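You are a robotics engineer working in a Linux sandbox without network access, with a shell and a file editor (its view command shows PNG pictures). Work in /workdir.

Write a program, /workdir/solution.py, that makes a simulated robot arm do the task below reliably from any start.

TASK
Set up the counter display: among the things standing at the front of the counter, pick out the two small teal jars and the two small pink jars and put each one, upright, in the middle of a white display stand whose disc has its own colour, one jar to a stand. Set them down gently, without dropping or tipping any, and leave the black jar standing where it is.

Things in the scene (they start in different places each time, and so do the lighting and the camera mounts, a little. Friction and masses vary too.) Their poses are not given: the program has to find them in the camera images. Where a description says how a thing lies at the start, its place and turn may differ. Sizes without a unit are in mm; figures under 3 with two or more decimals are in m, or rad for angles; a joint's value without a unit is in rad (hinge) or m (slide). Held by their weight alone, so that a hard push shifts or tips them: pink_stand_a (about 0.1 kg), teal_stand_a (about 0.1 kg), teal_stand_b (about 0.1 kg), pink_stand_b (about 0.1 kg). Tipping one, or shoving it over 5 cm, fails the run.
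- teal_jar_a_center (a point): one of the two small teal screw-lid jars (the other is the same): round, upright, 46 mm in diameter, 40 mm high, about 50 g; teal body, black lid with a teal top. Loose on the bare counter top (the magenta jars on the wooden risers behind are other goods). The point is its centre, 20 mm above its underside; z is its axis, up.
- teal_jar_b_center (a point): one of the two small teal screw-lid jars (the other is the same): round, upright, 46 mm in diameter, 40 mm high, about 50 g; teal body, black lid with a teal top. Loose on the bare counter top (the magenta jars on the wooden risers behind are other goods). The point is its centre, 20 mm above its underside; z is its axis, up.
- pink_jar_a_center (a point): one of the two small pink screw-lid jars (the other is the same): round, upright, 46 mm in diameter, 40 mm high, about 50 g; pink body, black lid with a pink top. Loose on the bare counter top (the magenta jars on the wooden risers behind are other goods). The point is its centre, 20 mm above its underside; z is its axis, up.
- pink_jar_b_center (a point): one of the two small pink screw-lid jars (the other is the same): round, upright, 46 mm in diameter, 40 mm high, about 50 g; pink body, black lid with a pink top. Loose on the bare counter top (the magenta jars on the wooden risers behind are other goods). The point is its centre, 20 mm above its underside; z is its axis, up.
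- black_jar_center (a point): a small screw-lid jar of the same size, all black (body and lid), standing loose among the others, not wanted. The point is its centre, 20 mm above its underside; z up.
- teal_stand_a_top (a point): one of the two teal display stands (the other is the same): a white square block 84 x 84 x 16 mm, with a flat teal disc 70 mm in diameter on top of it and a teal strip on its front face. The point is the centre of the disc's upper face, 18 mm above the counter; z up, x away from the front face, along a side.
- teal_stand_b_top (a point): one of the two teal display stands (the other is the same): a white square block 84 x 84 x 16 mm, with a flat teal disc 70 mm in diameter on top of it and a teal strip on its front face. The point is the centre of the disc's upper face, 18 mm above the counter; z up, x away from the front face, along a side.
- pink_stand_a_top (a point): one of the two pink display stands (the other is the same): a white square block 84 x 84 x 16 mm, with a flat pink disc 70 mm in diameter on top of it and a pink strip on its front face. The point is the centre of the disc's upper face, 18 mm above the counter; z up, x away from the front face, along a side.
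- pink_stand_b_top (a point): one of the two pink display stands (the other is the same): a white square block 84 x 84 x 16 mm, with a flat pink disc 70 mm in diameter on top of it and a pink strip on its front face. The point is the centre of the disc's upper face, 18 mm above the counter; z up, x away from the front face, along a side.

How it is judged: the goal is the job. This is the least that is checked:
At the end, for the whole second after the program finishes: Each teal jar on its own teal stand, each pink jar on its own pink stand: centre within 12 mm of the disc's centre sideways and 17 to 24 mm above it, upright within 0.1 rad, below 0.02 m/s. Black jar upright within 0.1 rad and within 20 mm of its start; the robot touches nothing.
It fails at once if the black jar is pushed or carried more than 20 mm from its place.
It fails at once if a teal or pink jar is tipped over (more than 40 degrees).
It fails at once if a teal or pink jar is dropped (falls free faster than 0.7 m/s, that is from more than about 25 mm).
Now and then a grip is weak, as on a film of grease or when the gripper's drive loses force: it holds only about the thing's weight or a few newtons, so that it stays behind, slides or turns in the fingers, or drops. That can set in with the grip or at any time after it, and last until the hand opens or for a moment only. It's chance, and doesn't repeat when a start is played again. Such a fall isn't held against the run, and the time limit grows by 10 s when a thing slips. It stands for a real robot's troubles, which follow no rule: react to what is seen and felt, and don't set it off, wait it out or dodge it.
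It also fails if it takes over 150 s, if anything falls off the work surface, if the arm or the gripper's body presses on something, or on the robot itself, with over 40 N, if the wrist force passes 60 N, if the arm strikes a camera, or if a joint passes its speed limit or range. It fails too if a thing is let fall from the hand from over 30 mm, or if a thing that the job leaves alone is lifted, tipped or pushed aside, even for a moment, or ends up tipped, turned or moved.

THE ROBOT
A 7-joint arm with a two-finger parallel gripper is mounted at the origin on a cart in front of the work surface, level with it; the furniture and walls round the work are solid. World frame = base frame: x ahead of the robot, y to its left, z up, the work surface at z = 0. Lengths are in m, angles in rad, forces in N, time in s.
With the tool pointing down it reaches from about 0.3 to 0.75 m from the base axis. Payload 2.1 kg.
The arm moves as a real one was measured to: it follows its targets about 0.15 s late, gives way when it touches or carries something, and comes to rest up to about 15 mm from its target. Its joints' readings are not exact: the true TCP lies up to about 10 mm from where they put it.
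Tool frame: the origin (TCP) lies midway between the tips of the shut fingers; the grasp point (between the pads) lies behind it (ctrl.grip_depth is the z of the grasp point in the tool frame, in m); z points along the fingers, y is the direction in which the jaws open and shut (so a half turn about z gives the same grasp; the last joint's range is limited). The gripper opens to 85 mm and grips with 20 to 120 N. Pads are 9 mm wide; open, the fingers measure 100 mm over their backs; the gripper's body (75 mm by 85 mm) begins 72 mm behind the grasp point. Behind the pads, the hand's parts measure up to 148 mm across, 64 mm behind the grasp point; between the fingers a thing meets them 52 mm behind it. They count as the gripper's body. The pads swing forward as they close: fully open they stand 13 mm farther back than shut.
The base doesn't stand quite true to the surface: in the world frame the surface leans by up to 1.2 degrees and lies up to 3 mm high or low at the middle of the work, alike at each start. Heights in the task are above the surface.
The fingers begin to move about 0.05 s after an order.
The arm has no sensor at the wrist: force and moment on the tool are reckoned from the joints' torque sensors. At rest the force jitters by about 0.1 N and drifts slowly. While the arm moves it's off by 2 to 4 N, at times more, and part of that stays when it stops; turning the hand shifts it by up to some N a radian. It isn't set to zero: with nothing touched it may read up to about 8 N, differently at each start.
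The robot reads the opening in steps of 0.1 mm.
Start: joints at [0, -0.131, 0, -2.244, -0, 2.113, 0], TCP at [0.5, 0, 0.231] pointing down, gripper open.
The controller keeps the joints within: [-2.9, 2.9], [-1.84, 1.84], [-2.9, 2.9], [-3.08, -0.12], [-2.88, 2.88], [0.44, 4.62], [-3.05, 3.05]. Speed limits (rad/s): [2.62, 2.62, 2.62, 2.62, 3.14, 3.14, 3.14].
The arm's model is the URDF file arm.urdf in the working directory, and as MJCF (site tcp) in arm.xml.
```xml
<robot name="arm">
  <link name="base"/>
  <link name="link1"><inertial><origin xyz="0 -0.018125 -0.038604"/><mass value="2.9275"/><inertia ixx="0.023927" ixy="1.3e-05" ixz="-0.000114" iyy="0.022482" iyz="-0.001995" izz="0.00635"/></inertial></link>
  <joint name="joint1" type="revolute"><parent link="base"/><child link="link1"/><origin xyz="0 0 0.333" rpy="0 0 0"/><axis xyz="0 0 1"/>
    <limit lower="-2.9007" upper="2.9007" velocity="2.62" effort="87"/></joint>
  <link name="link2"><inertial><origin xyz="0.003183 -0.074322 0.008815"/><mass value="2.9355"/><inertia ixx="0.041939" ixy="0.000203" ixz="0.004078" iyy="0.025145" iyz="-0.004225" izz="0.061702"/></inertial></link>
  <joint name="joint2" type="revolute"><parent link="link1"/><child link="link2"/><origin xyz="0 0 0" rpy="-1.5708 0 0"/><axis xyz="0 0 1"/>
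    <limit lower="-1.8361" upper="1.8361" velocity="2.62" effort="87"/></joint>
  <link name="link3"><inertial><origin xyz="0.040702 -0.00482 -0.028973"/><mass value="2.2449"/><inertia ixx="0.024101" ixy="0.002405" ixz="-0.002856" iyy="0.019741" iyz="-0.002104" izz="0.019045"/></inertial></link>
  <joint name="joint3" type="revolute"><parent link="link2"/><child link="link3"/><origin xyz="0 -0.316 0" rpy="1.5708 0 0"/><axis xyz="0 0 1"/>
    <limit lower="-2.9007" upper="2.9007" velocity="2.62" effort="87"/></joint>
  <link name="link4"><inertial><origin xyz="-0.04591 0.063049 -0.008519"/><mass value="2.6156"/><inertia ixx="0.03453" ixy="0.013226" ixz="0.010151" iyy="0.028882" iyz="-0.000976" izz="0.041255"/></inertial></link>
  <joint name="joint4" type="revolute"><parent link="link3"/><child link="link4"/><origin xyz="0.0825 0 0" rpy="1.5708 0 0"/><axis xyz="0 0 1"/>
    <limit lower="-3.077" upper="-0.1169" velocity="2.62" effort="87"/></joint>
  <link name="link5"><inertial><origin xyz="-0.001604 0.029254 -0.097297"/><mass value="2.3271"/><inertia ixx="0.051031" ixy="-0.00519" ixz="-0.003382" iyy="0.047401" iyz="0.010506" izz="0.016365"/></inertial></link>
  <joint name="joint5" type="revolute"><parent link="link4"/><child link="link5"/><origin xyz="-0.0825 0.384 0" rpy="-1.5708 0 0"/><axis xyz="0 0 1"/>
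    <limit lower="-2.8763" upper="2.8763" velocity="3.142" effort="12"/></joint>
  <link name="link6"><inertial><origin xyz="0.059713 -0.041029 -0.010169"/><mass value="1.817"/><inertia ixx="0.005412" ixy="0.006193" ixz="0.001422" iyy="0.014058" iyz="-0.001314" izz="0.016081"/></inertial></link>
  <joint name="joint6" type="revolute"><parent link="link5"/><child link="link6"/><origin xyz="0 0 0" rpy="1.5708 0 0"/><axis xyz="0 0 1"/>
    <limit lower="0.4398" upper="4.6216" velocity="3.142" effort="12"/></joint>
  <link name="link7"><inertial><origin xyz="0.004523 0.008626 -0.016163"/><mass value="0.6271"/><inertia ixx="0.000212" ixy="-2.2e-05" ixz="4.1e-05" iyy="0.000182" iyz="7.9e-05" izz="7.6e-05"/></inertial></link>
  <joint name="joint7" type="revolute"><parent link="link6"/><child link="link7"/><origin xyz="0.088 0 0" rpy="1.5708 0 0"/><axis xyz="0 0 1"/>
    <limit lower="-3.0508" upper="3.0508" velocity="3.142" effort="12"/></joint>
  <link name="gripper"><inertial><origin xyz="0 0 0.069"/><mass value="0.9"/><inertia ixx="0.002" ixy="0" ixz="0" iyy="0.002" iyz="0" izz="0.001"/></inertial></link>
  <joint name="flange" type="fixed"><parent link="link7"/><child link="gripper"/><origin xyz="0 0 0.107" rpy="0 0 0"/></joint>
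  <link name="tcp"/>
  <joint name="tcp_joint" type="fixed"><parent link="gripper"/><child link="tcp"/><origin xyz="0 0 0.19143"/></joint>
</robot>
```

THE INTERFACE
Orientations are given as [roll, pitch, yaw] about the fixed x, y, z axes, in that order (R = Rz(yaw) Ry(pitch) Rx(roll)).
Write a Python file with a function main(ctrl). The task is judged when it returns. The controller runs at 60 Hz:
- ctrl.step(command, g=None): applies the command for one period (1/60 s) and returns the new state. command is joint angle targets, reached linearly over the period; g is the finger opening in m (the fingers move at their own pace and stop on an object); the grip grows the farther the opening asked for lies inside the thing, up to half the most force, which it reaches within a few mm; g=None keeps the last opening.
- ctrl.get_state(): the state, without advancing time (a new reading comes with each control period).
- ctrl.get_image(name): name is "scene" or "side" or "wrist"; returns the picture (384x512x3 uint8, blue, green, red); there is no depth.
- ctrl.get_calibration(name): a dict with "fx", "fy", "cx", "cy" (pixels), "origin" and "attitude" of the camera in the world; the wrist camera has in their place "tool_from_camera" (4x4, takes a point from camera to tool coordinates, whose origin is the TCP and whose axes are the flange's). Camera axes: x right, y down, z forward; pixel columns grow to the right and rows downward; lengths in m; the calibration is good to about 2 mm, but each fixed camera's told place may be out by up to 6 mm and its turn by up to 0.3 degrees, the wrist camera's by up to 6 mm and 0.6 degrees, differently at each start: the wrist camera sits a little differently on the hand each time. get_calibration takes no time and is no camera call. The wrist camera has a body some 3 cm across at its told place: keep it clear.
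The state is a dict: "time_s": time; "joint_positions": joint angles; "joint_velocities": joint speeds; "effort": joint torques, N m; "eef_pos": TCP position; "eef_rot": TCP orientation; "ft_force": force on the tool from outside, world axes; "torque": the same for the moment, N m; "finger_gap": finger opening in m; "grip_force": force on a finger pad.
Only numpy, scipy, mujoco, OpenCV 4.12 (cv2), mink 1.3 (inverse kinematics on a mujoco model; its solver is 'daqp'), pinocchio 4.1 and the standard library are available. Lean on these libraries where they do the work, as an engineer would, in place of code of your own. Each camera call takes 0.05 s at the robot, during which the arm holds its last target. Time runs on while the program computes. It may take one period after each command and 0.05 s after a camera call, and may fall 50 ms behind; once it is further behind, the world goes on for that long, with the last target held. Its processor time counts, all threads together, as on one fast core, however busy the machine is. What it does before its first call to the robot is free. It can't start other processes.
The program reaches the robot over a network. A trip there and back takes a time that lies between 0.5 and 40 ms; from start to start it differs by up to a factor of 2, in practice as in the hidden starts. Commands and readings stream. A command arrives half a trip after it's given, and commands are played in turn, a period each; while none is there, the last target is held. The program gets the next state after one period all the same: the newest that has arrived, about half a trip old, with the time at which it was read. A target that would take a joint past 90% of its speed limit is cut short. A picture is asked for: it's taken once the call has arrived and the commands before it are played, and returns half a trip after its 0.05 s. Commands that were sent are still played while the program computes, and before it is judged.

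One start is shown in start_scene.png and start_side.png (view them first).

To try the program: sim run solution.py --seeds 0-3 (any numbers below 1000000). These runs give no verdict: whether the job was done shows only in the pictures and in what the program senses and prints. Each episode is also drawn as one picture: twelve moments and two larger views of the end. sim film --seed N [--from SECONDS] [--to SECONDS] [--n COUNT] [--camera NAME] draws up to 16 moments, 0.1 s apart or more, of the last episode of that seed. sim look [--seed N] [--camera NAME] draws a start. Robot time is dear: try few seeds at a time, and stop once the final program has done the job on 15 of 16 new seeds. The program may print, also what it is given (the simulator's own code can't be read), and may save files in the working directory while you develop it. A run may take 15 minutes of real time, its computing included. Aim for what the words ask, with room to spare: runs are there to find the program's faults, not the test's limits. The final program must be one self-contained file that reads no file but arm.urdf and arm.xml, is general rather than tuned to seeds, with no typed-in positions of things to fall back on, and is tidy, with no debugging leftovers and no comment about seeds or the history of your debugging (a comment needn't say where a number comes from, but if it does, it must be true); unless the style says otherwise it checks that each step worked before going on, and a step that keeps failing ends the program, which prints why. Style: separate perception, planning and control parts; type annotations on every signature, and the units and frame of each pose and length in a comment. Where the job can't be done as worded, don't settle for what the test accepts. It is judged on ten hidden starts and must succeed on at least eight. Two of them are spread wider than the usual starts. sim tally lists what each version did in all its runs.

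```bash
cd /workdir; ls -la; cat arm.xml; sim --help; nproc
```

View /workdir/start_scene.png

View /workdir/start_side.png

```text
total 640
drwxr-xr-x  3 agent agent   4096 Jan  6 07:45 .
drwxr-xr-x 23 root  root    4096 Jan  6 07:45 ..
-rw-r--r--  1 agent agent   3549 Jan  1  1970 arm.urdf
-rw-r--r--  1 agent agent   2521 Jan  1  1970 arm.xml
drwxr-xr-x  2 agent agent   4096 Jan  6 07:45 pics
-rw-r--r--  1 agent agent 334912 Jan  1  1970 start_scene.png
-rw-r--r--  1 agent agent 297212 Jan  1  1970 start_side.png
<mujoco model="arm">
  <compiler angle="radian" eulerseq="XYZ"/>
  <worldbody>
    <body name="link1" pos="0 0 0.333" euler="0 0 0">
      <joint name="joint1" axis="0 0 1" range="-2.9007 2.9007" armature="0.178"/>
      <inertial pos="0 -0.018125 -0.038604" mass="2.9275" fullinertia="0.023927 0.022482 0.00635 1.3e-05 -0.000114 -0.001995"/>
      <body name="link2" pos="0 0 0" euler="-1.5708 0 0">
        <joint name="joint2" axis="0 0 1" range="-1.8361 1.8361" armature="0.224"/>
        <inertial pos="0.003183 -0.074322 0.008815" mass="2.9355" fullinertia="0.041939 0.025145 0.061702 0.000203 0.004078 -0.004225"/>
        <body name="link3" pos="0 -0.316 0" euler="1.5708 0 0">
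          <joint name="joint3" axis="0 0 1" range="-2.9007 2.9007" armature="0.163"/>
          <inertial pos="0.040702 -0.00482 -0.028973" mass="2.2449" fullinertia="0.024101 0.019741 0.019045 0.002405 -0.002856 -0.002104"/>
          <body name="link4" pos="0.0825 0 0" euler="1.5708 0 0">
            <joint name="joint4" axis="0 0 1" range="-3.077 -0.1169" armature="0.0147"/>
            <inertial pos="-0.04591 0.063049 -0.008519" mass="2.6156" fullinertia="0.03453 0.028882 0.041255 0.013226 0.010151 -0.000976"/>
            <body name="link5" pos="-0.0825 0.384 0" euler="-1.5708 0 0">
              <joint name="joint5" axis="0 0 1" range="-2.8763 2.8763" armature="0.0793"/>
              <inertial pos="-0.001604 0.029254 -0.097297" mass="2.3271" fullinertia="0.051031 0.047401 0.016365 -0.00519 -0.003382 0.010506"/>
              <body name="link6" pos="0 0 0" euler="1.5708 0 0">
                <joint name="joint6" axis="0 0 1" range="0.4398 4.6216" armature="0.0414"/>
                <inertial pos="0.059713 -0.041029 -0.010169" mass="1.817" fullinertia="0.005412 0.014058 0.016081 0.006193 0.001422 -0.001314"/>
                <body name="link7" pos="0.088 0 0" euler="1.5708 0 0">
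                  <joint name="joint7" axis="0 0 1" range="-3.0508 3.0508" armature="0.0268"/>
                  <inertial pos="0.004523 0.008626 -0.016163" mass="0.6271" fullinertia="0.000212 0.000182 7.6e-05 -2.2e-05 4.1e-05 7.9e-05"/>
                  <body name="gripper" pos="0 0 0.107" euler="0 0 0">
                    <inertial pos="0 0 0.069" mass="0.9" diaginertia="0.002 0.002 0.001"/>
                    <site name="tcp" pos="0 0 0.19143"/>
                  </body>
                </body>
              </body>
            </body>
          </body>
        </body>
      </body>
    </body>
  </worldbody>
</mujoco>usage: sim [-h] {run,look,film,tally} ...

positional arguments:
  {run,look,film,tally}

options:
  -h, --help            show this help message and exit
4
```

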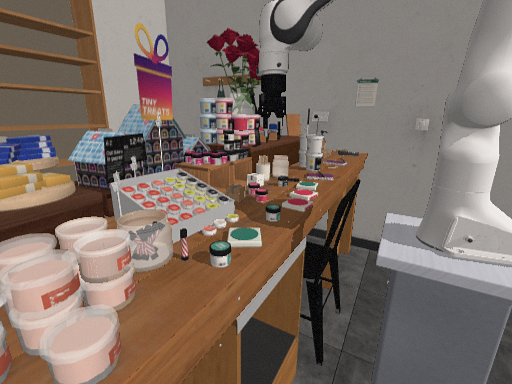

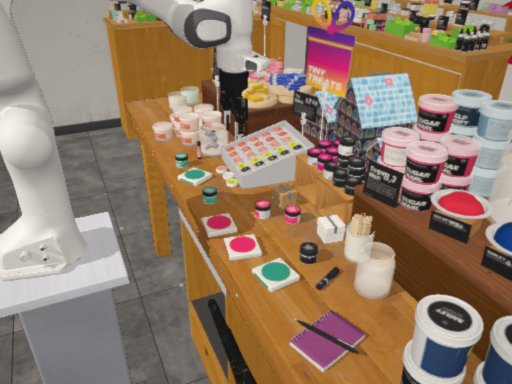

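```bash
cd /workdir; sim run --help; sim look --help; sim film --help; ls pics; for s in 1 2 3; do sim look --seed $s; done; sim look --seed 1 --camera wrist; ls pics
```

```text
usage: sim run [-h] [--seeds SEEDS] [--film] program

positional arguments:
  program

options:
  -h, --help     show this help message and exit
  --seeds SEEDS
  --film
usage: sim look [-h] [--seed SEED] [--camera CAMERA]

options:
  -h, --help       show this help message and exit
  --seed SEED
  --camera CAMERA
usage: sim film [-h] [--seed SEED] [--from START] [--to STOP] [--n N]
                [--camera CAMERA]

options:
  -h, --help       show this help message and exit
  --seed SEED
  --from START
  --to STOP
  --n N
  --camera CAMERA
picture: /workdir/pics/look_1.png
picture: /workdir/pics/look_2.png
picture: /workdir/pics/look_3.png
picture: /workdir/pics/look_4.png
look_1.png
look_2.png
look_3.png
look_4.png
```

View /workdir/pics/look_1.png

View /workdir/pics/look_2.png

View /workdir/pics/look_3.png

View /workdir/pics/look_4.png

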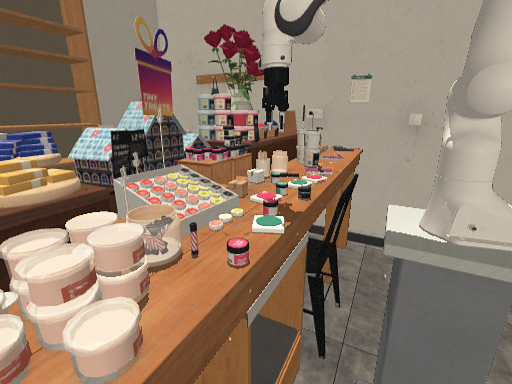

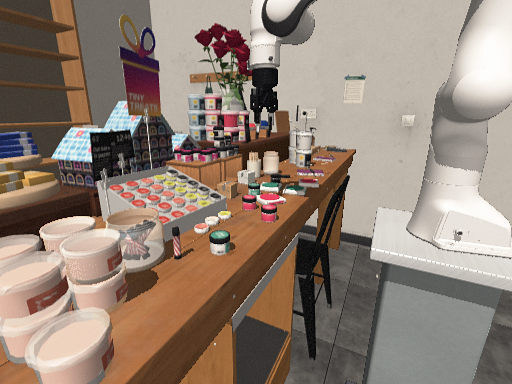

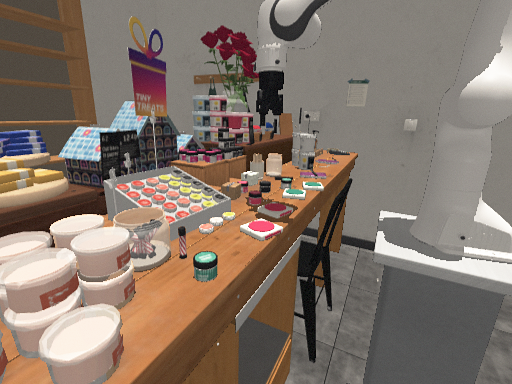

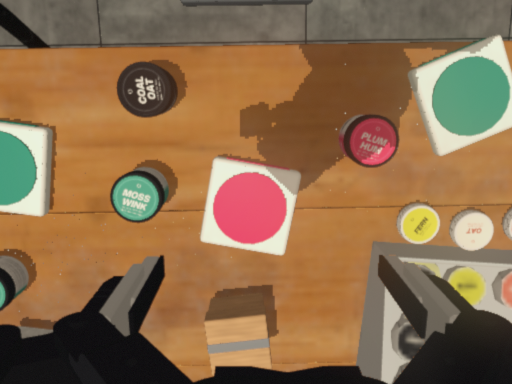

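```bash
cd /workdir; mkdir -p dev; cat > dev/probe0.py <<'E'
import numpy as np, cv2
def main(ctrl):
    np.set_printoptions(precision=4,suppress=True)
    for n in ("scene","side","wrist"): print(n,ctrl.get_calibration(n))
    print(ctrl.get_state(), ctrl.grip_depth, [a for a in dir(ctrl) if not a.startswith('_')])
E
sim run dev/probe0.py --seeds 1; for s in 1 2 3 4 5 6; do sim look --seed $s --camera side; done; python3 -c "
import cv2,numpy as np
im=[cv2.imread(f'pics/look_{i}.png') for i in range(5,11)]
cv2.imwrite('dev/m.png',np.vstack([np.hstack(im[:3]),np.hstack(im[3:])]))"
```

View /workdir/dev/m.png

```text
seed 1: ran (1.3 s)
  peaks (forces smoothed over 0.04 s; joint_speed as a share of its limit): {'wrist_N': 0.04, 'joint_speed': 0.0}
  printed:
    scene {'fx': 261.7392310862362, 'fy': 261.7392310862362, 'cx': 251.56485257148555, 'cy': 188.78711671730753, 'origin': array([0.165 , 0.789 , 0.2926]), 'attitude': array([-1.8611,  0.0106, -2.6522])}
    side {'fx': 441.59400020206726, 'fy': 441.59400020206726, 'cx': 250.65977217486642, 'cy': 193.5755428089691, 'origin': array([ 0.1018, -1.0227,  0.7177]), 'attitude': array([-2.1161,  0.0093, -0.4012])}
    wrist {'fx': 422.3269460063272, 'fy': 422.3269460063272, 'cx': 253.32260484438117, 'cy': 191.2278799010815, 'tool_from_camera': array([[ 0.001 ,  0.9724,  0.2335, -0.0655],
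           [-1.    ,  0.0012, -0.0008,  0.0113],
           [-0.0011, -0.2335,  0.9724, -0.1709],
           [ 0.    ,  0.    ,  0.    ,  1.    ]])}
    {'time_s': 0.0, 'joint_positions': array([ 0.    , -0.1308,  0.    , -2.2436,  0.    ,  2.1124, -0.    ]), 'joint_velocities': array([-0.0013, -0.    ,  0.0018,  0.0015,  0.0009,  0.0012,  0.0006]), 'effort': array([  1.4393, -26.9958,   1.3454,  23.6532,   0.7665,   2.5428,
            -0.1126]), 'eef_pos': array([0.5   , 0.    , 0.2312]), 'eef_rot': array([-3.1416,  0.0004,  0.    ]), 'ft_force': array([-0.0181, -2.8449, -0.9068]), 'torque': array([-0.0518,  0.0619, -0.2223]), 'grip_force': 0.0, 'finger_gap': 0.085342} -0.0187 ['Unreachable', 'get_calibration', 'get_image', 'get_state', 'grip_depth', 'step']
1 run
picture: /workdir/pics/look_5.png
picture: /workdir/pics/look_6.png
picture: /workdir/pics/look_7.png
picture: /workdir/pics/look_8.png
picture: /workdir/pics/look_9.png
picture: /workdir/pics/look_10.png
```

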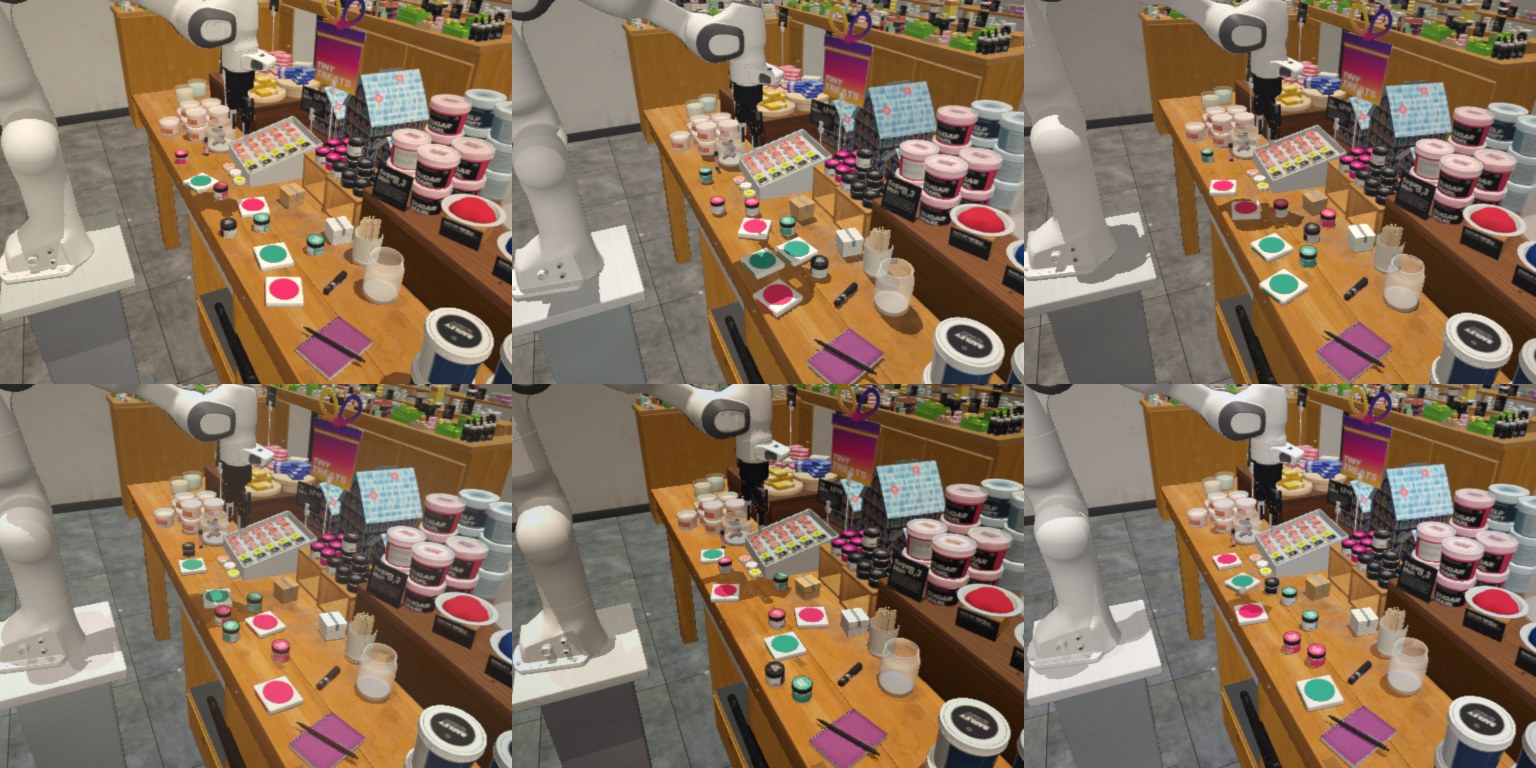

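```bash
cd /workdir; cat > dev/probe1.py <<'E'
import numpy as np, cv2, mujoco, mink, pickle, time
from scipy.spatial.transform import Rotation as Rot
m=mujoco.MjModel.from_xml_path('arm.xml')
cfg=mink.Configuration(m)
ft=mink.FrameTask('tcp','site',1.0,0.5,lm_damping=1e-6); pt=mink.PostureTask(m,cost=[0,0,0.02,0,0,0,0])
pt.set_target(np.zeros(7))
def ik(q,p,yaw):
    cfg.update(q)
    R=Rot.from_euler('xyz',[np.pi,0,yaw]).as_matrix()
    ft.set_target(mink.SE3.from_rotation_and_translation(mink.SO3.from_matrix(R),np.array(p)))
    for i in range(2):
        cfg.integrate_inplace(mink.solve_ik(cfg,[ft,pt],1.0,'daqp',damping=1e-6),1.0)
    return cfg.q.copy()
def main(ctrl):
    s=ctrl.get_state(); q=s['joint_positions'].copy(); cur=np.r_[s['eef_pos'],0]
    log=[];shots=[];G=[0.085]
    def step(q,des):
        s=ctrl.step(q,G[0]); log.append((des.copy(),q.copy(),s)); return s
    def go(t,T,hold=0.6):
        nonlocal q,cur
        t=np.array(t,float);n=int(T*60)
        for i in range(1,n+1):
            u=i/n;u=u**3*(10-15*u+6*u*u);d=cur+(t-cur)*u
            q=ik(q,d[:3],d[3]);step(q,d)
        cur=t
        for i in range(int(hold*60)): s=step(q,t)
        print(t,np.round((s['eef_pos']-t[:3])*1000,1),np.round(s['joint_positions']-q,4),np.round(s['ft_force'],1))
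    def shot():
        im=ctrl.get_image('wrist'); s=step(q,cur); shots.append((im,s))
    shot()
    for t,T in [([.43,-.3,.23,0],1.8),([.45,-.15,.23,0],1.2),([.45,0.0,.23,0],1.2),([.45,.15,.23,0],1.2),([.43,.33,.23,0],1.2),([.45,0,.2,0],1.8),([.45,0,.2,1.2],1.5),([.45,0,.2,-1.2],2.2),([.45,0,.2,0],1.5),([.45,0,.11,0],1.2)]:
        go(t,T);shot()
    for g in (0.066,0.046,0.0):
        G[0]=g;go(cur,0.3);shot()
    for d in ([.003,0,0,0],[.003,0,0,0],[-.003,0,0,0],[0,.003,0,0],[0,.003,0,0],[0,-.003,0,0],[0,0,.003,0],[0,0,-.003,0]):
        go(cur+d,0.3,0.5)
    cal={n:ctrl.get_calibration(n) for n in('wrist','side','scene')}
    pickle.dump((cal,shots,log),open(f'dev/p1_{int(time.time()*10)}.pkl','wb'))
E
sim run dev/probe1.py --seeds 2-3; ls dev; python3 -c "
import cv2,numpy as np,pickle,glob
for k,f in enumerate(sorted(glob.glob('dev/p1_*'))):
  c,s,l=pickle.load(open(f,'rb'));im=[a for a,b in s]+[s[0][0]*0]
  cv2.imwrite(f'dev/m{k}.png',np.vstack([np.hstack(im[i:i+4]) for i in range(0,16,4)][:3]+[np.hstack(im[12:15]+im[14:15])]))"
```

```text
seed 2: ran (32.32 s, 0.05 s of it while the program computed)
  peaks (forces smoothed over 0.04 s; joint_speed as a share of its limit): {'wrist_N': 1.24, 'joint_speed': 0.64}
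  printed:
    [ 0.43 -0.3   0.23  0.  ] [-1.   3.  -0.9] [ 0.0216 -0.0083 -0.0182 -0.0126  0.      0.0065  0.0199] [-0.6 -1.1 -3. ]
    [ 0.45 -0.15  0.23  0.  ] [ 2.3 -1.4 -2.8] [-0.0145  0.0211  0.014   0.0177  0.     -0.0095 -0.0112] [ 0.9 -1.1 -2.5]
    [0.45 0.   0.23 0.  ] [ 2.5 -1.2 -2.9] [-0.0158  0.0232  0.0144  0.0185  0.     -0.0103 -0.0117] [-0.2 -0.4 -2.7]
    [0.45 0.15 0.23 0.  ] [-4.5 -2.9 -0.8] [-0.016  -0.007   0.0141 -0.0071  0.     -0.0095 -0.0121] [-0.3 -0.8 -3.6]
    [0.43 0.33 0.23 0.  ] [ 0.1 -1.4 -1.7] [-0.0158 -0.0072  0.0137 -0.0152  0.      0.0165 -0.0118] [-0.3 -0.8 -3. ]
    [0.45 0.   0.2  0.  ] [-2.1  2.  -1.8] [ 0.0211  0.0205 -0.0184  0.0231  0.     -0.0333  0.0199] [ 0.5 -1.  -3.7]
    [0.45 0.   0.2  1.2 ] [-1.9  1.7 -1.8] [ 0.0205  0.0205 -0.0183  0.023   0.     -0.0326  0.0201] [ 0.4  0.9 -3.3]
    [ 0.45  0.    0.2  -1.2 ] [-2.2  1.  -2.1] [ 0.0184  0.0205 -0.0177  0.0223  0.     -0.0326 -0.0104] [-1.3 -1.3 -4.3]
    [0.45 0.   0.2  0.  ] [-2.2  1.7 -2.1] [ 0.0184  0.0205 -0.0159  0.0223  0.     -0.0323  0.0205] [ 0.1 -0.6 -3.6]
    [0.45 0.   0.11 0.  ] [-4.3  1.4  0. ] [ 0.0184  0.003  -0.0159  0.01    0.     -0.0305  0.02  ] [-0.3 -0.1 -3.4]
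    [0.45 0.   0.11 0.  ] [-4.3  1.4  0. ] [ 0.0184  0.003  -0.0159  0.01    0.     -0.0304  0.02  ] [-0.2 -0.8 -3.5]
    [0.45 0.   0.11 0.  ] [-4.3  1.4  0. ] [ 0.0184  0.003  -0.0159  0.01    0.     -0.0304  0.02  ] [-0.5 -0.9 -3. ]
    [0.45 0.   0.11 0.  ] [-4.3  1.4  0. ] [ 0.0184  0.003  -0.0159  0.01    0.     -0.0304  0.02  ] [-0.5 -0.8 -2.6]
    [0.453 0.    0.11  0.   ] [-6.2  1.4  0.3] [ 0.0184 -0.0052 -0.0159  0.0003  0.     -0.0251  0.02  ] [ 0.1 -1.2 -3.3]
    [0.456 0.    0.11  0.   ] [-7.1  1.4  1.3] [ 0.0184 -0.0117 -0.0159 -0.0052  0.     -0.0228  0.02  ] [ 0.7 -1.3 -3. ]
    [0.453 0.    0.11  0.   ] [-4.   1.4  1.3] [ 0.0184 -0.0036 -0.0159  0.0045  0.     -0.0244  0.02  ] [ 0.2 -1.7 -3.2]
    [0.453 0.003 0.11  0.   ] [-4.   0.3  1.3] [ 0.0118 -0.0036 -0.0114  0.0045  0.     -0.0244  0.0134] [-0.3 -1.9 -3. ]
    [0.453 0.006 0.11  0.   ] [-4.1 -0.7  1.3] [ 0.0051 -0.0037 -0.0068  0.0044  0.     -0.0244  0.0068] [-0.2 -1.6 -2.8]
    [0.453 0.003 0.11  0.   ] [-4.1  2.1  1.3] [ 0.0113 -0.0036 -0.0068  0.0045  0.     -0.0244  0.0134] [-0.  -2.  -2.8]
    [0.453 0.003 0.113 0.   ] [-4.1  2.1 -1.7] [ 0.0113  0.0029 -0.0068  0.0025  0.     -0.0159  0.0134] [-0.1 -2.  -2.8]
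    [0.453 0.003 0.11  0.   ] [-4.1  2.1  1.3] [ 0.0113 -0.0036 -0.0068  0.0045  0.     -0.0244  0.0134] [-0.2 -2.1 -2.8]
seed 3: ran (32.36 s, 0.07 s of it while the program computed)
  peaks (forces smoothed over 0.04 s; joint_speed as a share of its limit): {'wrist_N': 1.25, 'joint_speed': 0.64}
  printed:
    [ 0.43 -0.3   0.23  0.  ] [-1.   3.  -0.9] [ 0.0216 -0.0083 -0.0182 -0.0126  0.      0.0065  0.0199] [ 0.5 -0.6 -0.6]
    [ 0.45 -0.15  0.23  0.  ] [ 2.3 -1.4 -2.8] [-0.0145  0.0211  0.014   0.0177  0.     -0.0095 -0.0112] [0.6 0.5 0.4]
    [0.45 0.   0.23 0.  ] [ 2.5 -1.2 -2.9] [-0.0158  0.0232  0.0144  0.0185  0.     -0.0103 -0.0117] [ 1.3  0.4 -0.4]
    [0.45 0.15 0.23 0.  ] [-4.5 -2.9 -0.8] [-0.016  -0.0069  0.0141 -0.0071  0.     -0.0095 -0.0121] [1.1 0.1 0. ]
    [0.43 0.33 0.23 0.  ] [ 0.1 -1.4 -1.7] [-0.0158 -0.0072  0.0137 -0.0152  0.      0.0165 -0.0118] [0.9 0.1 0.6]
    [0.45 0.   0.2  0.  ] [-2.1  2.  -1.8] [ 0.0211  0.0205 -0.0184  0.0231  0.     -0.0333  0.0199] [ 1.3 -0.2 -0.2]
    [0.45 0.   0.2  1.2 ] [-1.9  1.7 -1.7] [ 0.0205  0.0205 -0.0183  0.023   0.     -0.0326  0.0202] [-0.4  0.2 -0.5]
    [ 0.45  0.    0.2  -1.2 ] [-2.3  1.  -2.1] [ 0.0184  0.0205 -0.0177  0.0223  0.     -0.0326 -0.0104] [1.9 0.1 0.6]
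    [0.45 0.   0.2  0.  ] [-2.2  1.7 -2.1] [ 0.0184  0.0205 -0.0159  0.0223  0.     -0.0323  0.0205] [ 1.  -0.5  0.7]
    [0.45 0.   0.11 0.  ] [-4.3  1.4  0. ] [ 0.0184  0.003  -0.0159  0.01    0.     -0.0305  0.02  ] [ 0.7 -0.3  0.9]
    [0.45 0.   0.11 0.  ] [-4.3  1.4  0. ] [ 0.0184  0.003  -0.0159  0.01    0.     -0.0304  0.0201] [ 0.8 -0.   1.1]
    [0.45 0.   0.11 0.  ] [-4.3  1.4  0. ] [ 0.0184  0.003  -0.0159  0.01    0.     -0.0304  0.02  ] [1.3 0.1 1. ]
    [0.45 0.   0.11 0.  ] [-4.3  1.4  0. ] [ 0.0184  0.003  -0.0159  0.01    0.     -0.0304  0.02  ] [1.2 0.3 1.2]
    [0.453 0.    0.11  0.   ] [-6.2  1.4  0.3] [ 0.0184 -0.0052 -0.0159  0.0003  0.     -0.0252  0.02  ] [0.8 1.3 0.5]
    [0.456 0.    0.11  0.   ] [-7.1  1.4  1.3] [ 0.0184 -0.0117 -0.0159 -0.0052  0.     -0.0228  0.02  ] [ 1.3  0.4 -0.3]
    [0.453 0.    0.11  0.   ] [-4.   1.4  1.3] [ 0.0184 -0.0036 -0.0159  0.0046  0.     -0.0244  0.02  ] [ 1.4  0.5 -0.4]
    [0.453 0.003 0.11  0.   ] [-4.   0.3  1.3] [ 0.0118 -0.0036 -0.0114  0.0045  0.     -0.0244  0.0134] [ 0.3 -0.2 -0.9]
    [0.453 0.006 0.11  0.   ] [-4.1 -0.7  1.3] [ 0.0051 -0.0037 -0.0068  0.0044  0.     -0.0244  0.0068] [ 1.6 -0.5 -0.2]
    [0.453 0.003 0.11  0.   ] [-4.1  2.1  1.3] [ 0.0113 -0.0036 -0.0068  0.0045  0.     -0.0244  0.0134] [ 1.4 -0.1 -0. ]
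    [0.453 0.003 0.113 0.   ] [-4.1  2.1 -1.7] [ 0.0113  0.0029 -0.0068  0.0025  0.     -0.0159  0.0134] [1.6 0.  0.2]
    [0.453 0.003 0.11  0.   ] [-4.1  2.1  1.3] [ 0.0113 -0.0036 -0.0068  0.0045  0.     -0.0244  0.0134] [1.5 0.  0.2]
seed 2 drawn, picture: /workdir/pics/film_3_2.png
seed 3 drawn, picture: /workdir/pics/film_3_3.png
2 run
m.png
p1_17992216884.pkl
p1_17992216890.pkl
probe0.py
probe1.py
```

View /workdir/dev/m0.png

View /workdir/dev/m1.png

View /workdir/pics/film_3_2.png

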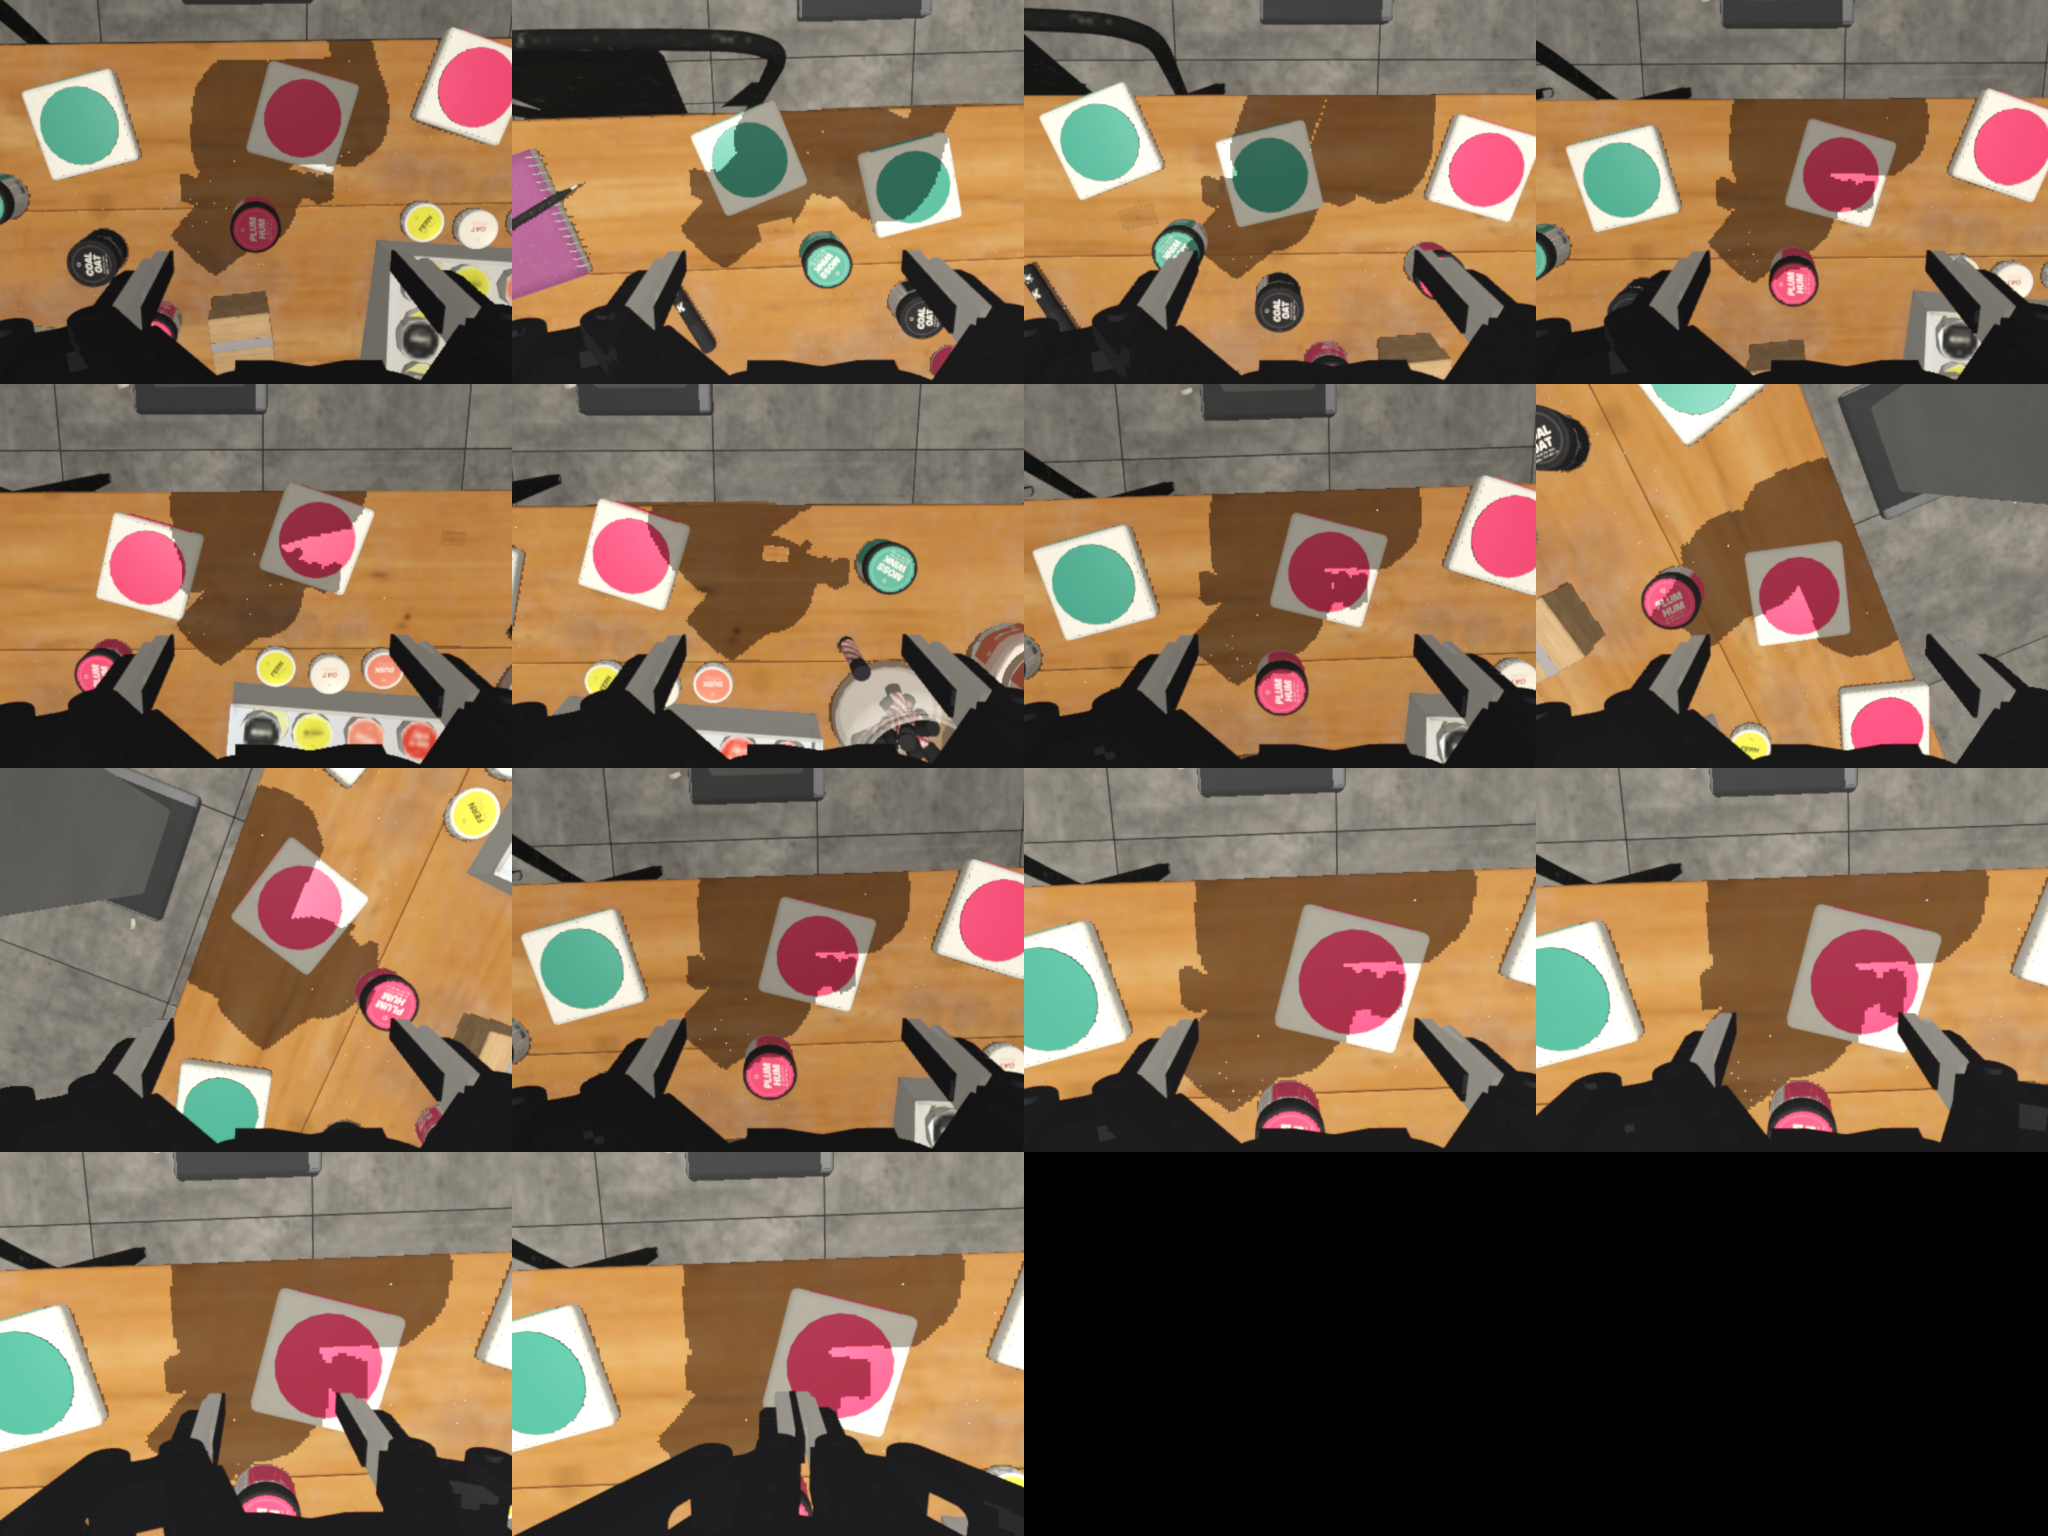

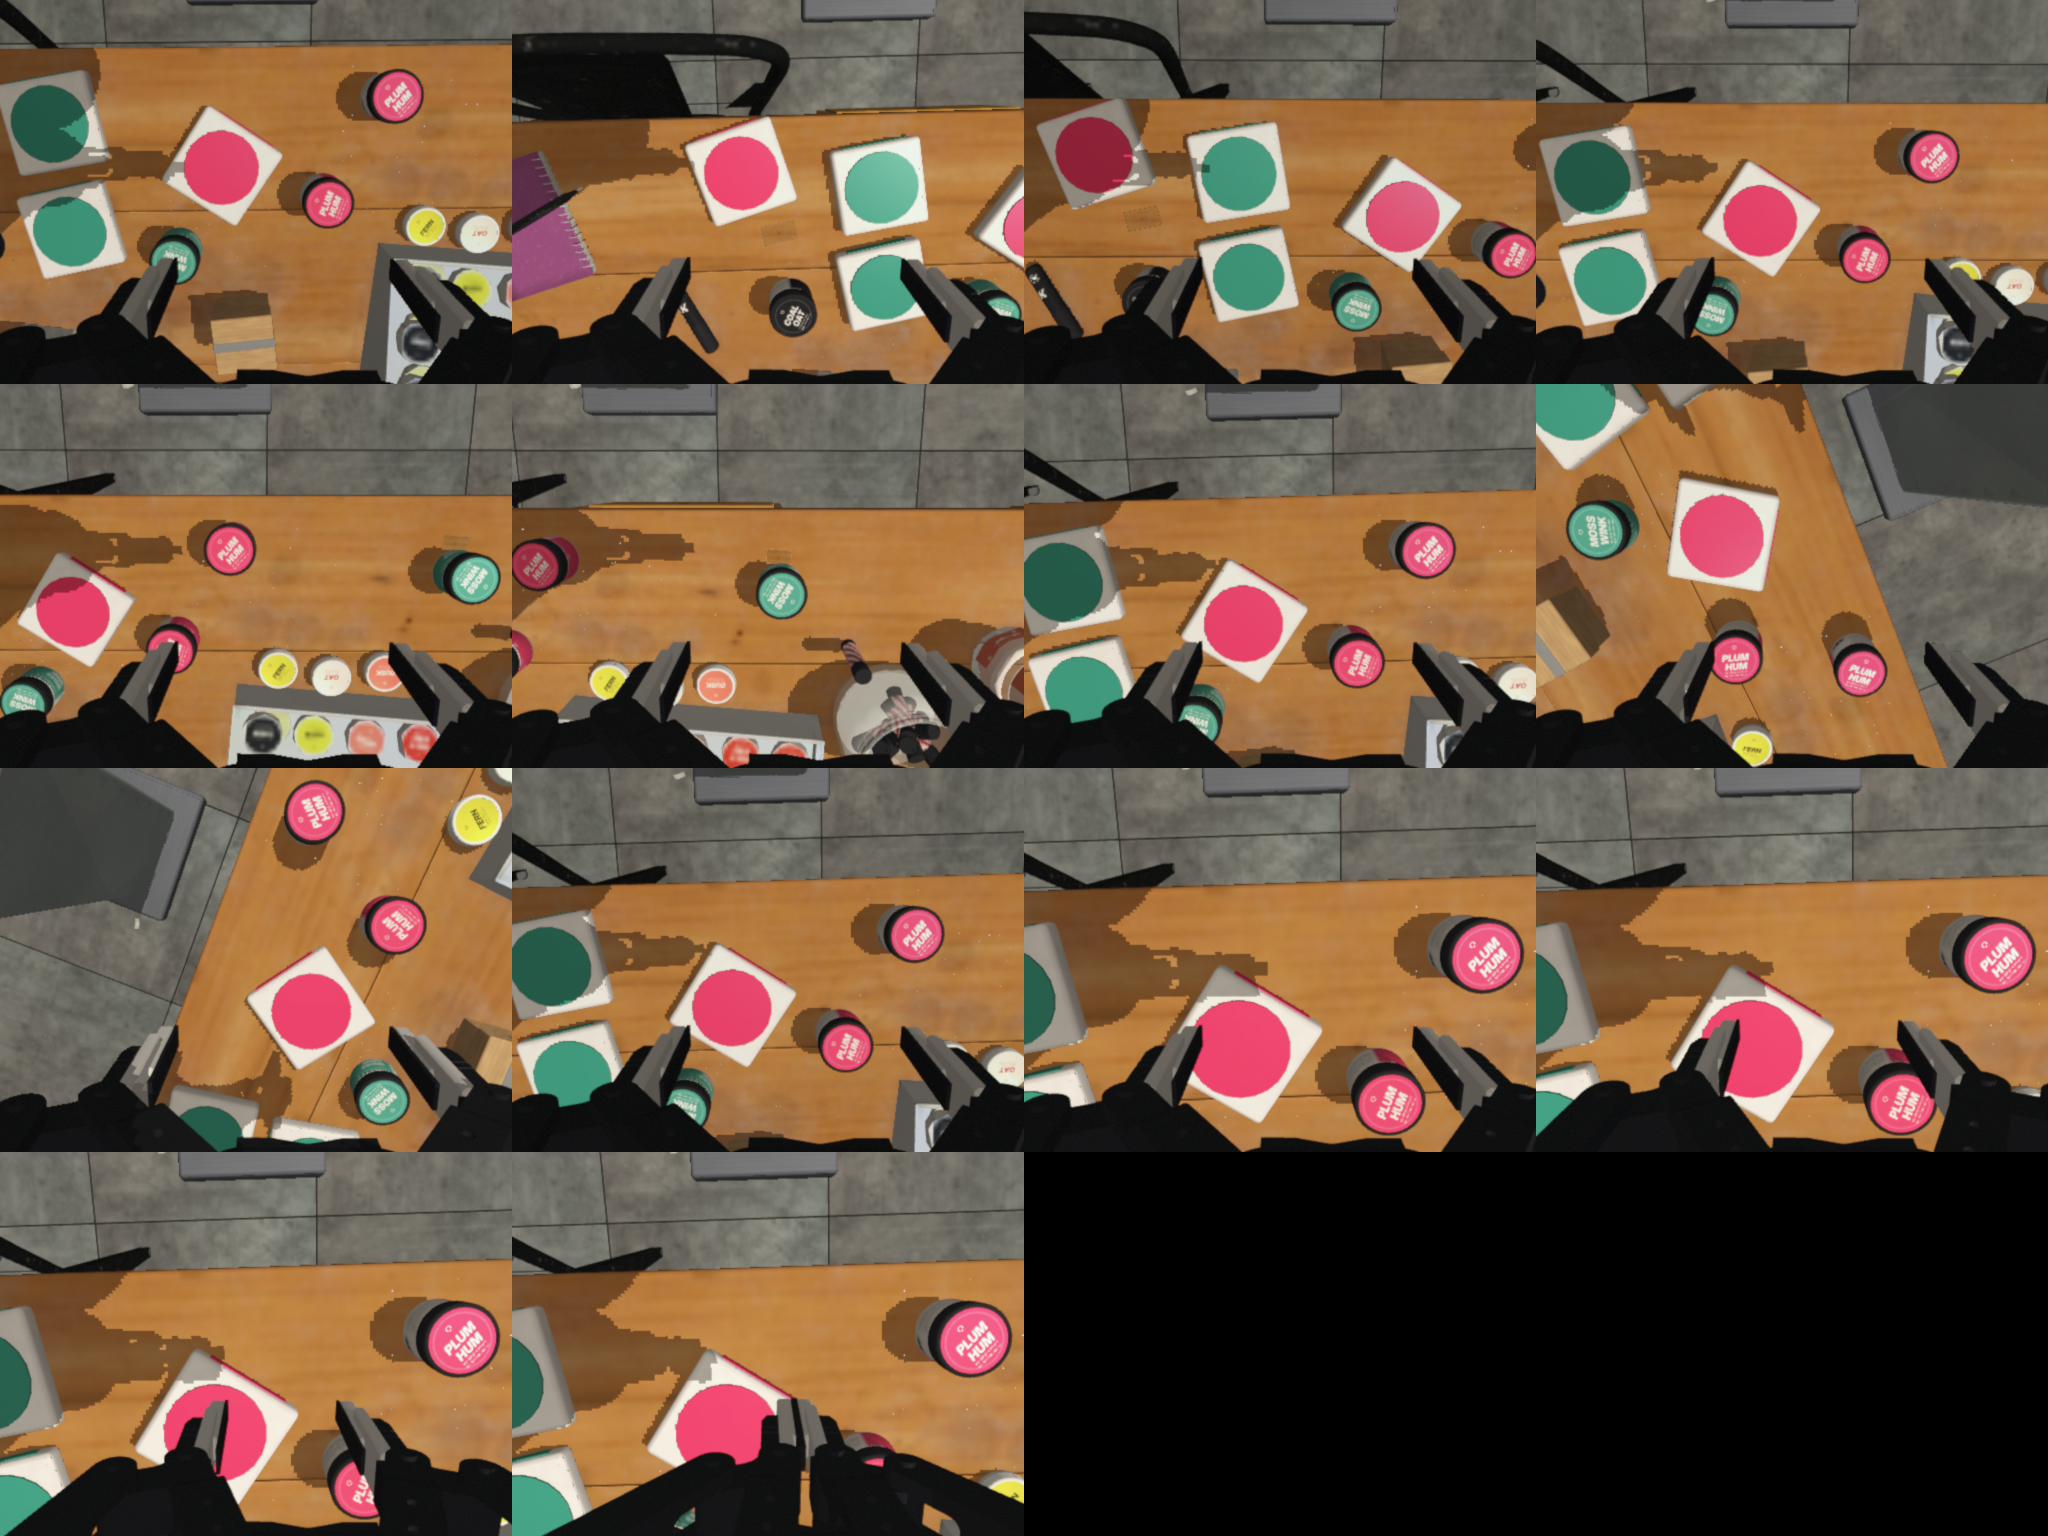

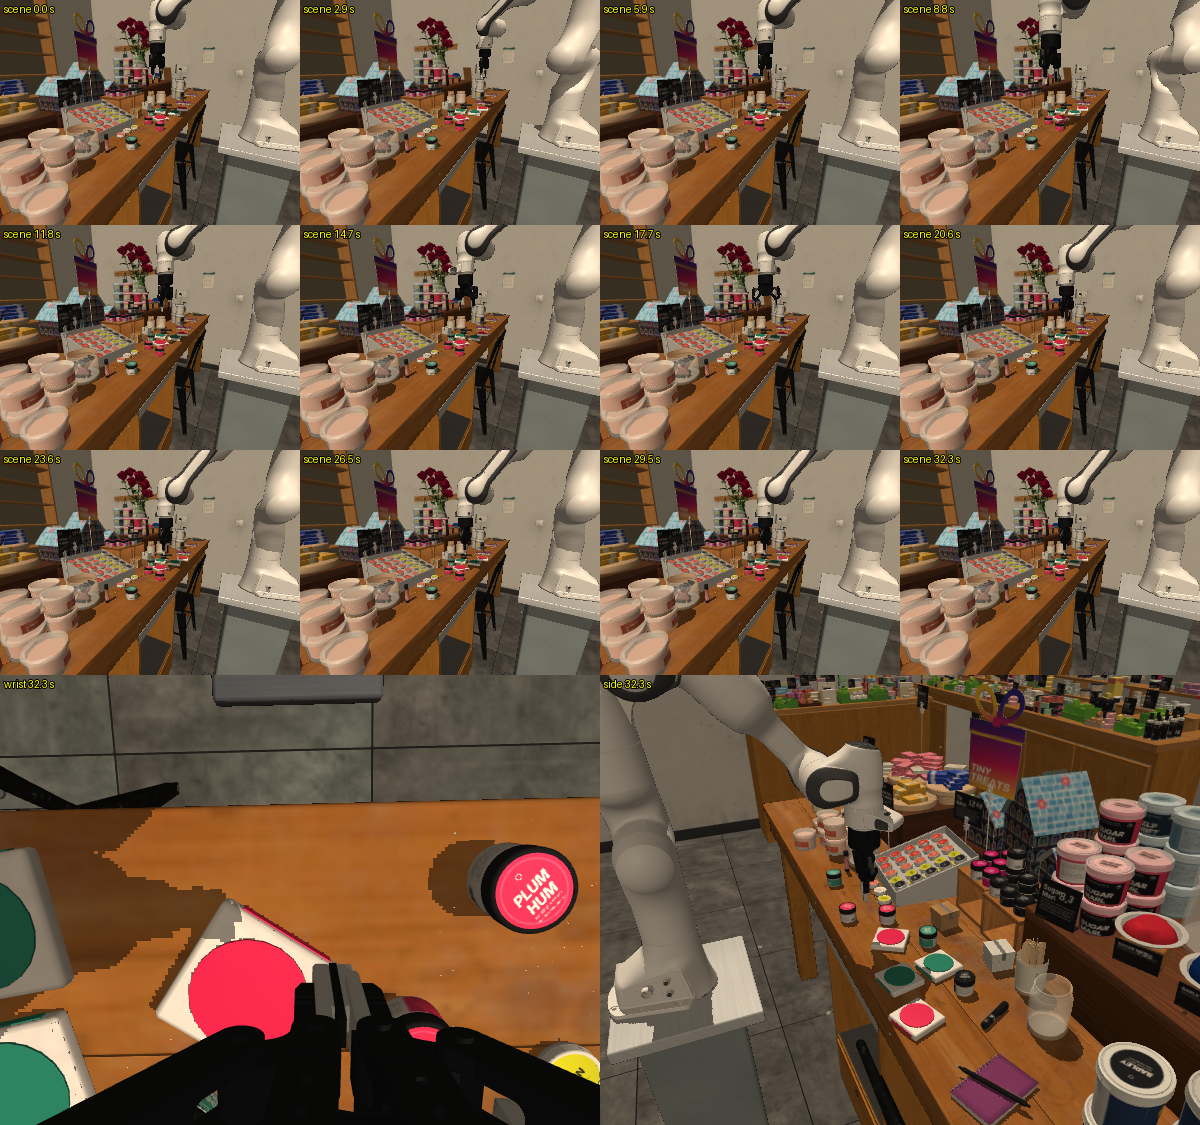

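```bash
cd /workdir; cat > dev/fit.py <<'E'
import numpy as np,pickle,glob,mujoco
from scipy.optimize import least_squares
c,s,l=pickle.load(open(sorted(glob.glob('dev/p1_*'))[0],'rb'))
T=np.array([x[2]['time_s'] for x in l]);QC=np.array([x[1] for x in l]);Q=np.array([x[2]['joint_positions'] for x in l])
m=mujoco.MjModel.from_xml_path('arm.xml');m.opt.gravity[:]=0;m.opt.timestep=1/480;m.opt.integrator=3;d=mujoco.MjData(m)
m.dof_solimp[:,:2]=0.9999; m.dof_solref[:,0]=0.005
Kq=np.array([40,30,50,25,35,25,10.]);Kqd=np.array([4,6,5,5,3,2,1.]);Kx=np.array([750,750,750,15,15,15.]);Kxd=np.array([37,37,37,2,2,2.])
def sim(p):
    mujoco.mj_resetData(m,d);d.qpos[:]=Q[0];m.dof_frictionloss[:]=np.abs(p[:7]);out=[];J=np.zeros((6,7))
    m.dof_damping[:]=Kqd*p[16]
    for k in range(len(T)):
        mujoco.mj_forward(m,d)
        mujoco.mj_jacBody(m,d,J[:3],J[3:],8)
        Kp=J.T@np.diag(Kx*np.repeat(p[14:16],3))@J+np.diag(Kq*p[17]);Kd=J.T@np.diag(Kxd*p[18])@J
        for j in range(8):
            u=np.clip(k-1+j/8-p[19],0,len(T)-1.001);i=int(u);qc=QC[i]+(QC[i+1]-QC[i])*(u-i)
            d.qfrc_applied[:]=Kp@(qc-d.qpos)-Kd@d.qvel+p[7:14];mujoco.mj_step(m,d)
        out.append(d.qpos.copy())
    return np.array(out)
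if __name__=='__main__':
    p=np.r_[[.6]*7,[0]*7,1,1,1,1,1,2]
    r=least_squares(lambda p:np.r_[(sim(p)-Q).ravel(),1e-3*(p[:7]-.6),.01*(p[17]-1)],p,diff_step=None,x_scale=1,loss='soft_l1',f_scale=.003,max_nfev=20,jac='2-point')
    print(np.round(r.x,3),(sim(r.x)-Q).std(0),(QC-Q).std(0));np.save('dev/p.npy',r.x)
    print(np.unique(np.round(np.diff(T),4),return_counts=True), np.std(Q[-20:],0))
E
time python3 dev/fit.py
```

```text
[ 0.723  0.72   0.812  0.713  0.696  0.764  0.344  0.096  0.03  -0.128
  0.123 -0.12  -0.226 -0.019  0.822  0.836  1.324  0.572  1.268  2.072] [0.00669184 0.00337542 0.00713614 0.00561249 0.00057302 0.00985356
 0.02246612] [3.78237544e-02 2.47083885e-02 1.38391988e-02 2.52837193e-02
 2.91818968e-06 1.81033842e-02 1.04099840e-01]
(array([0.0166, 0.0167, 0.075 , 0.0833, 0.0834]), array([ 598, 1196,    8,    3,    2])) [2.38287679e-06 1.74730529e-06 2.33977544e-06 2.53530245e-06
 2.50714318e-06 2.21244474e-06 3.07687800e-06]

real	0m25.110s
user	0m28.443s
sys	0m0.080s
```

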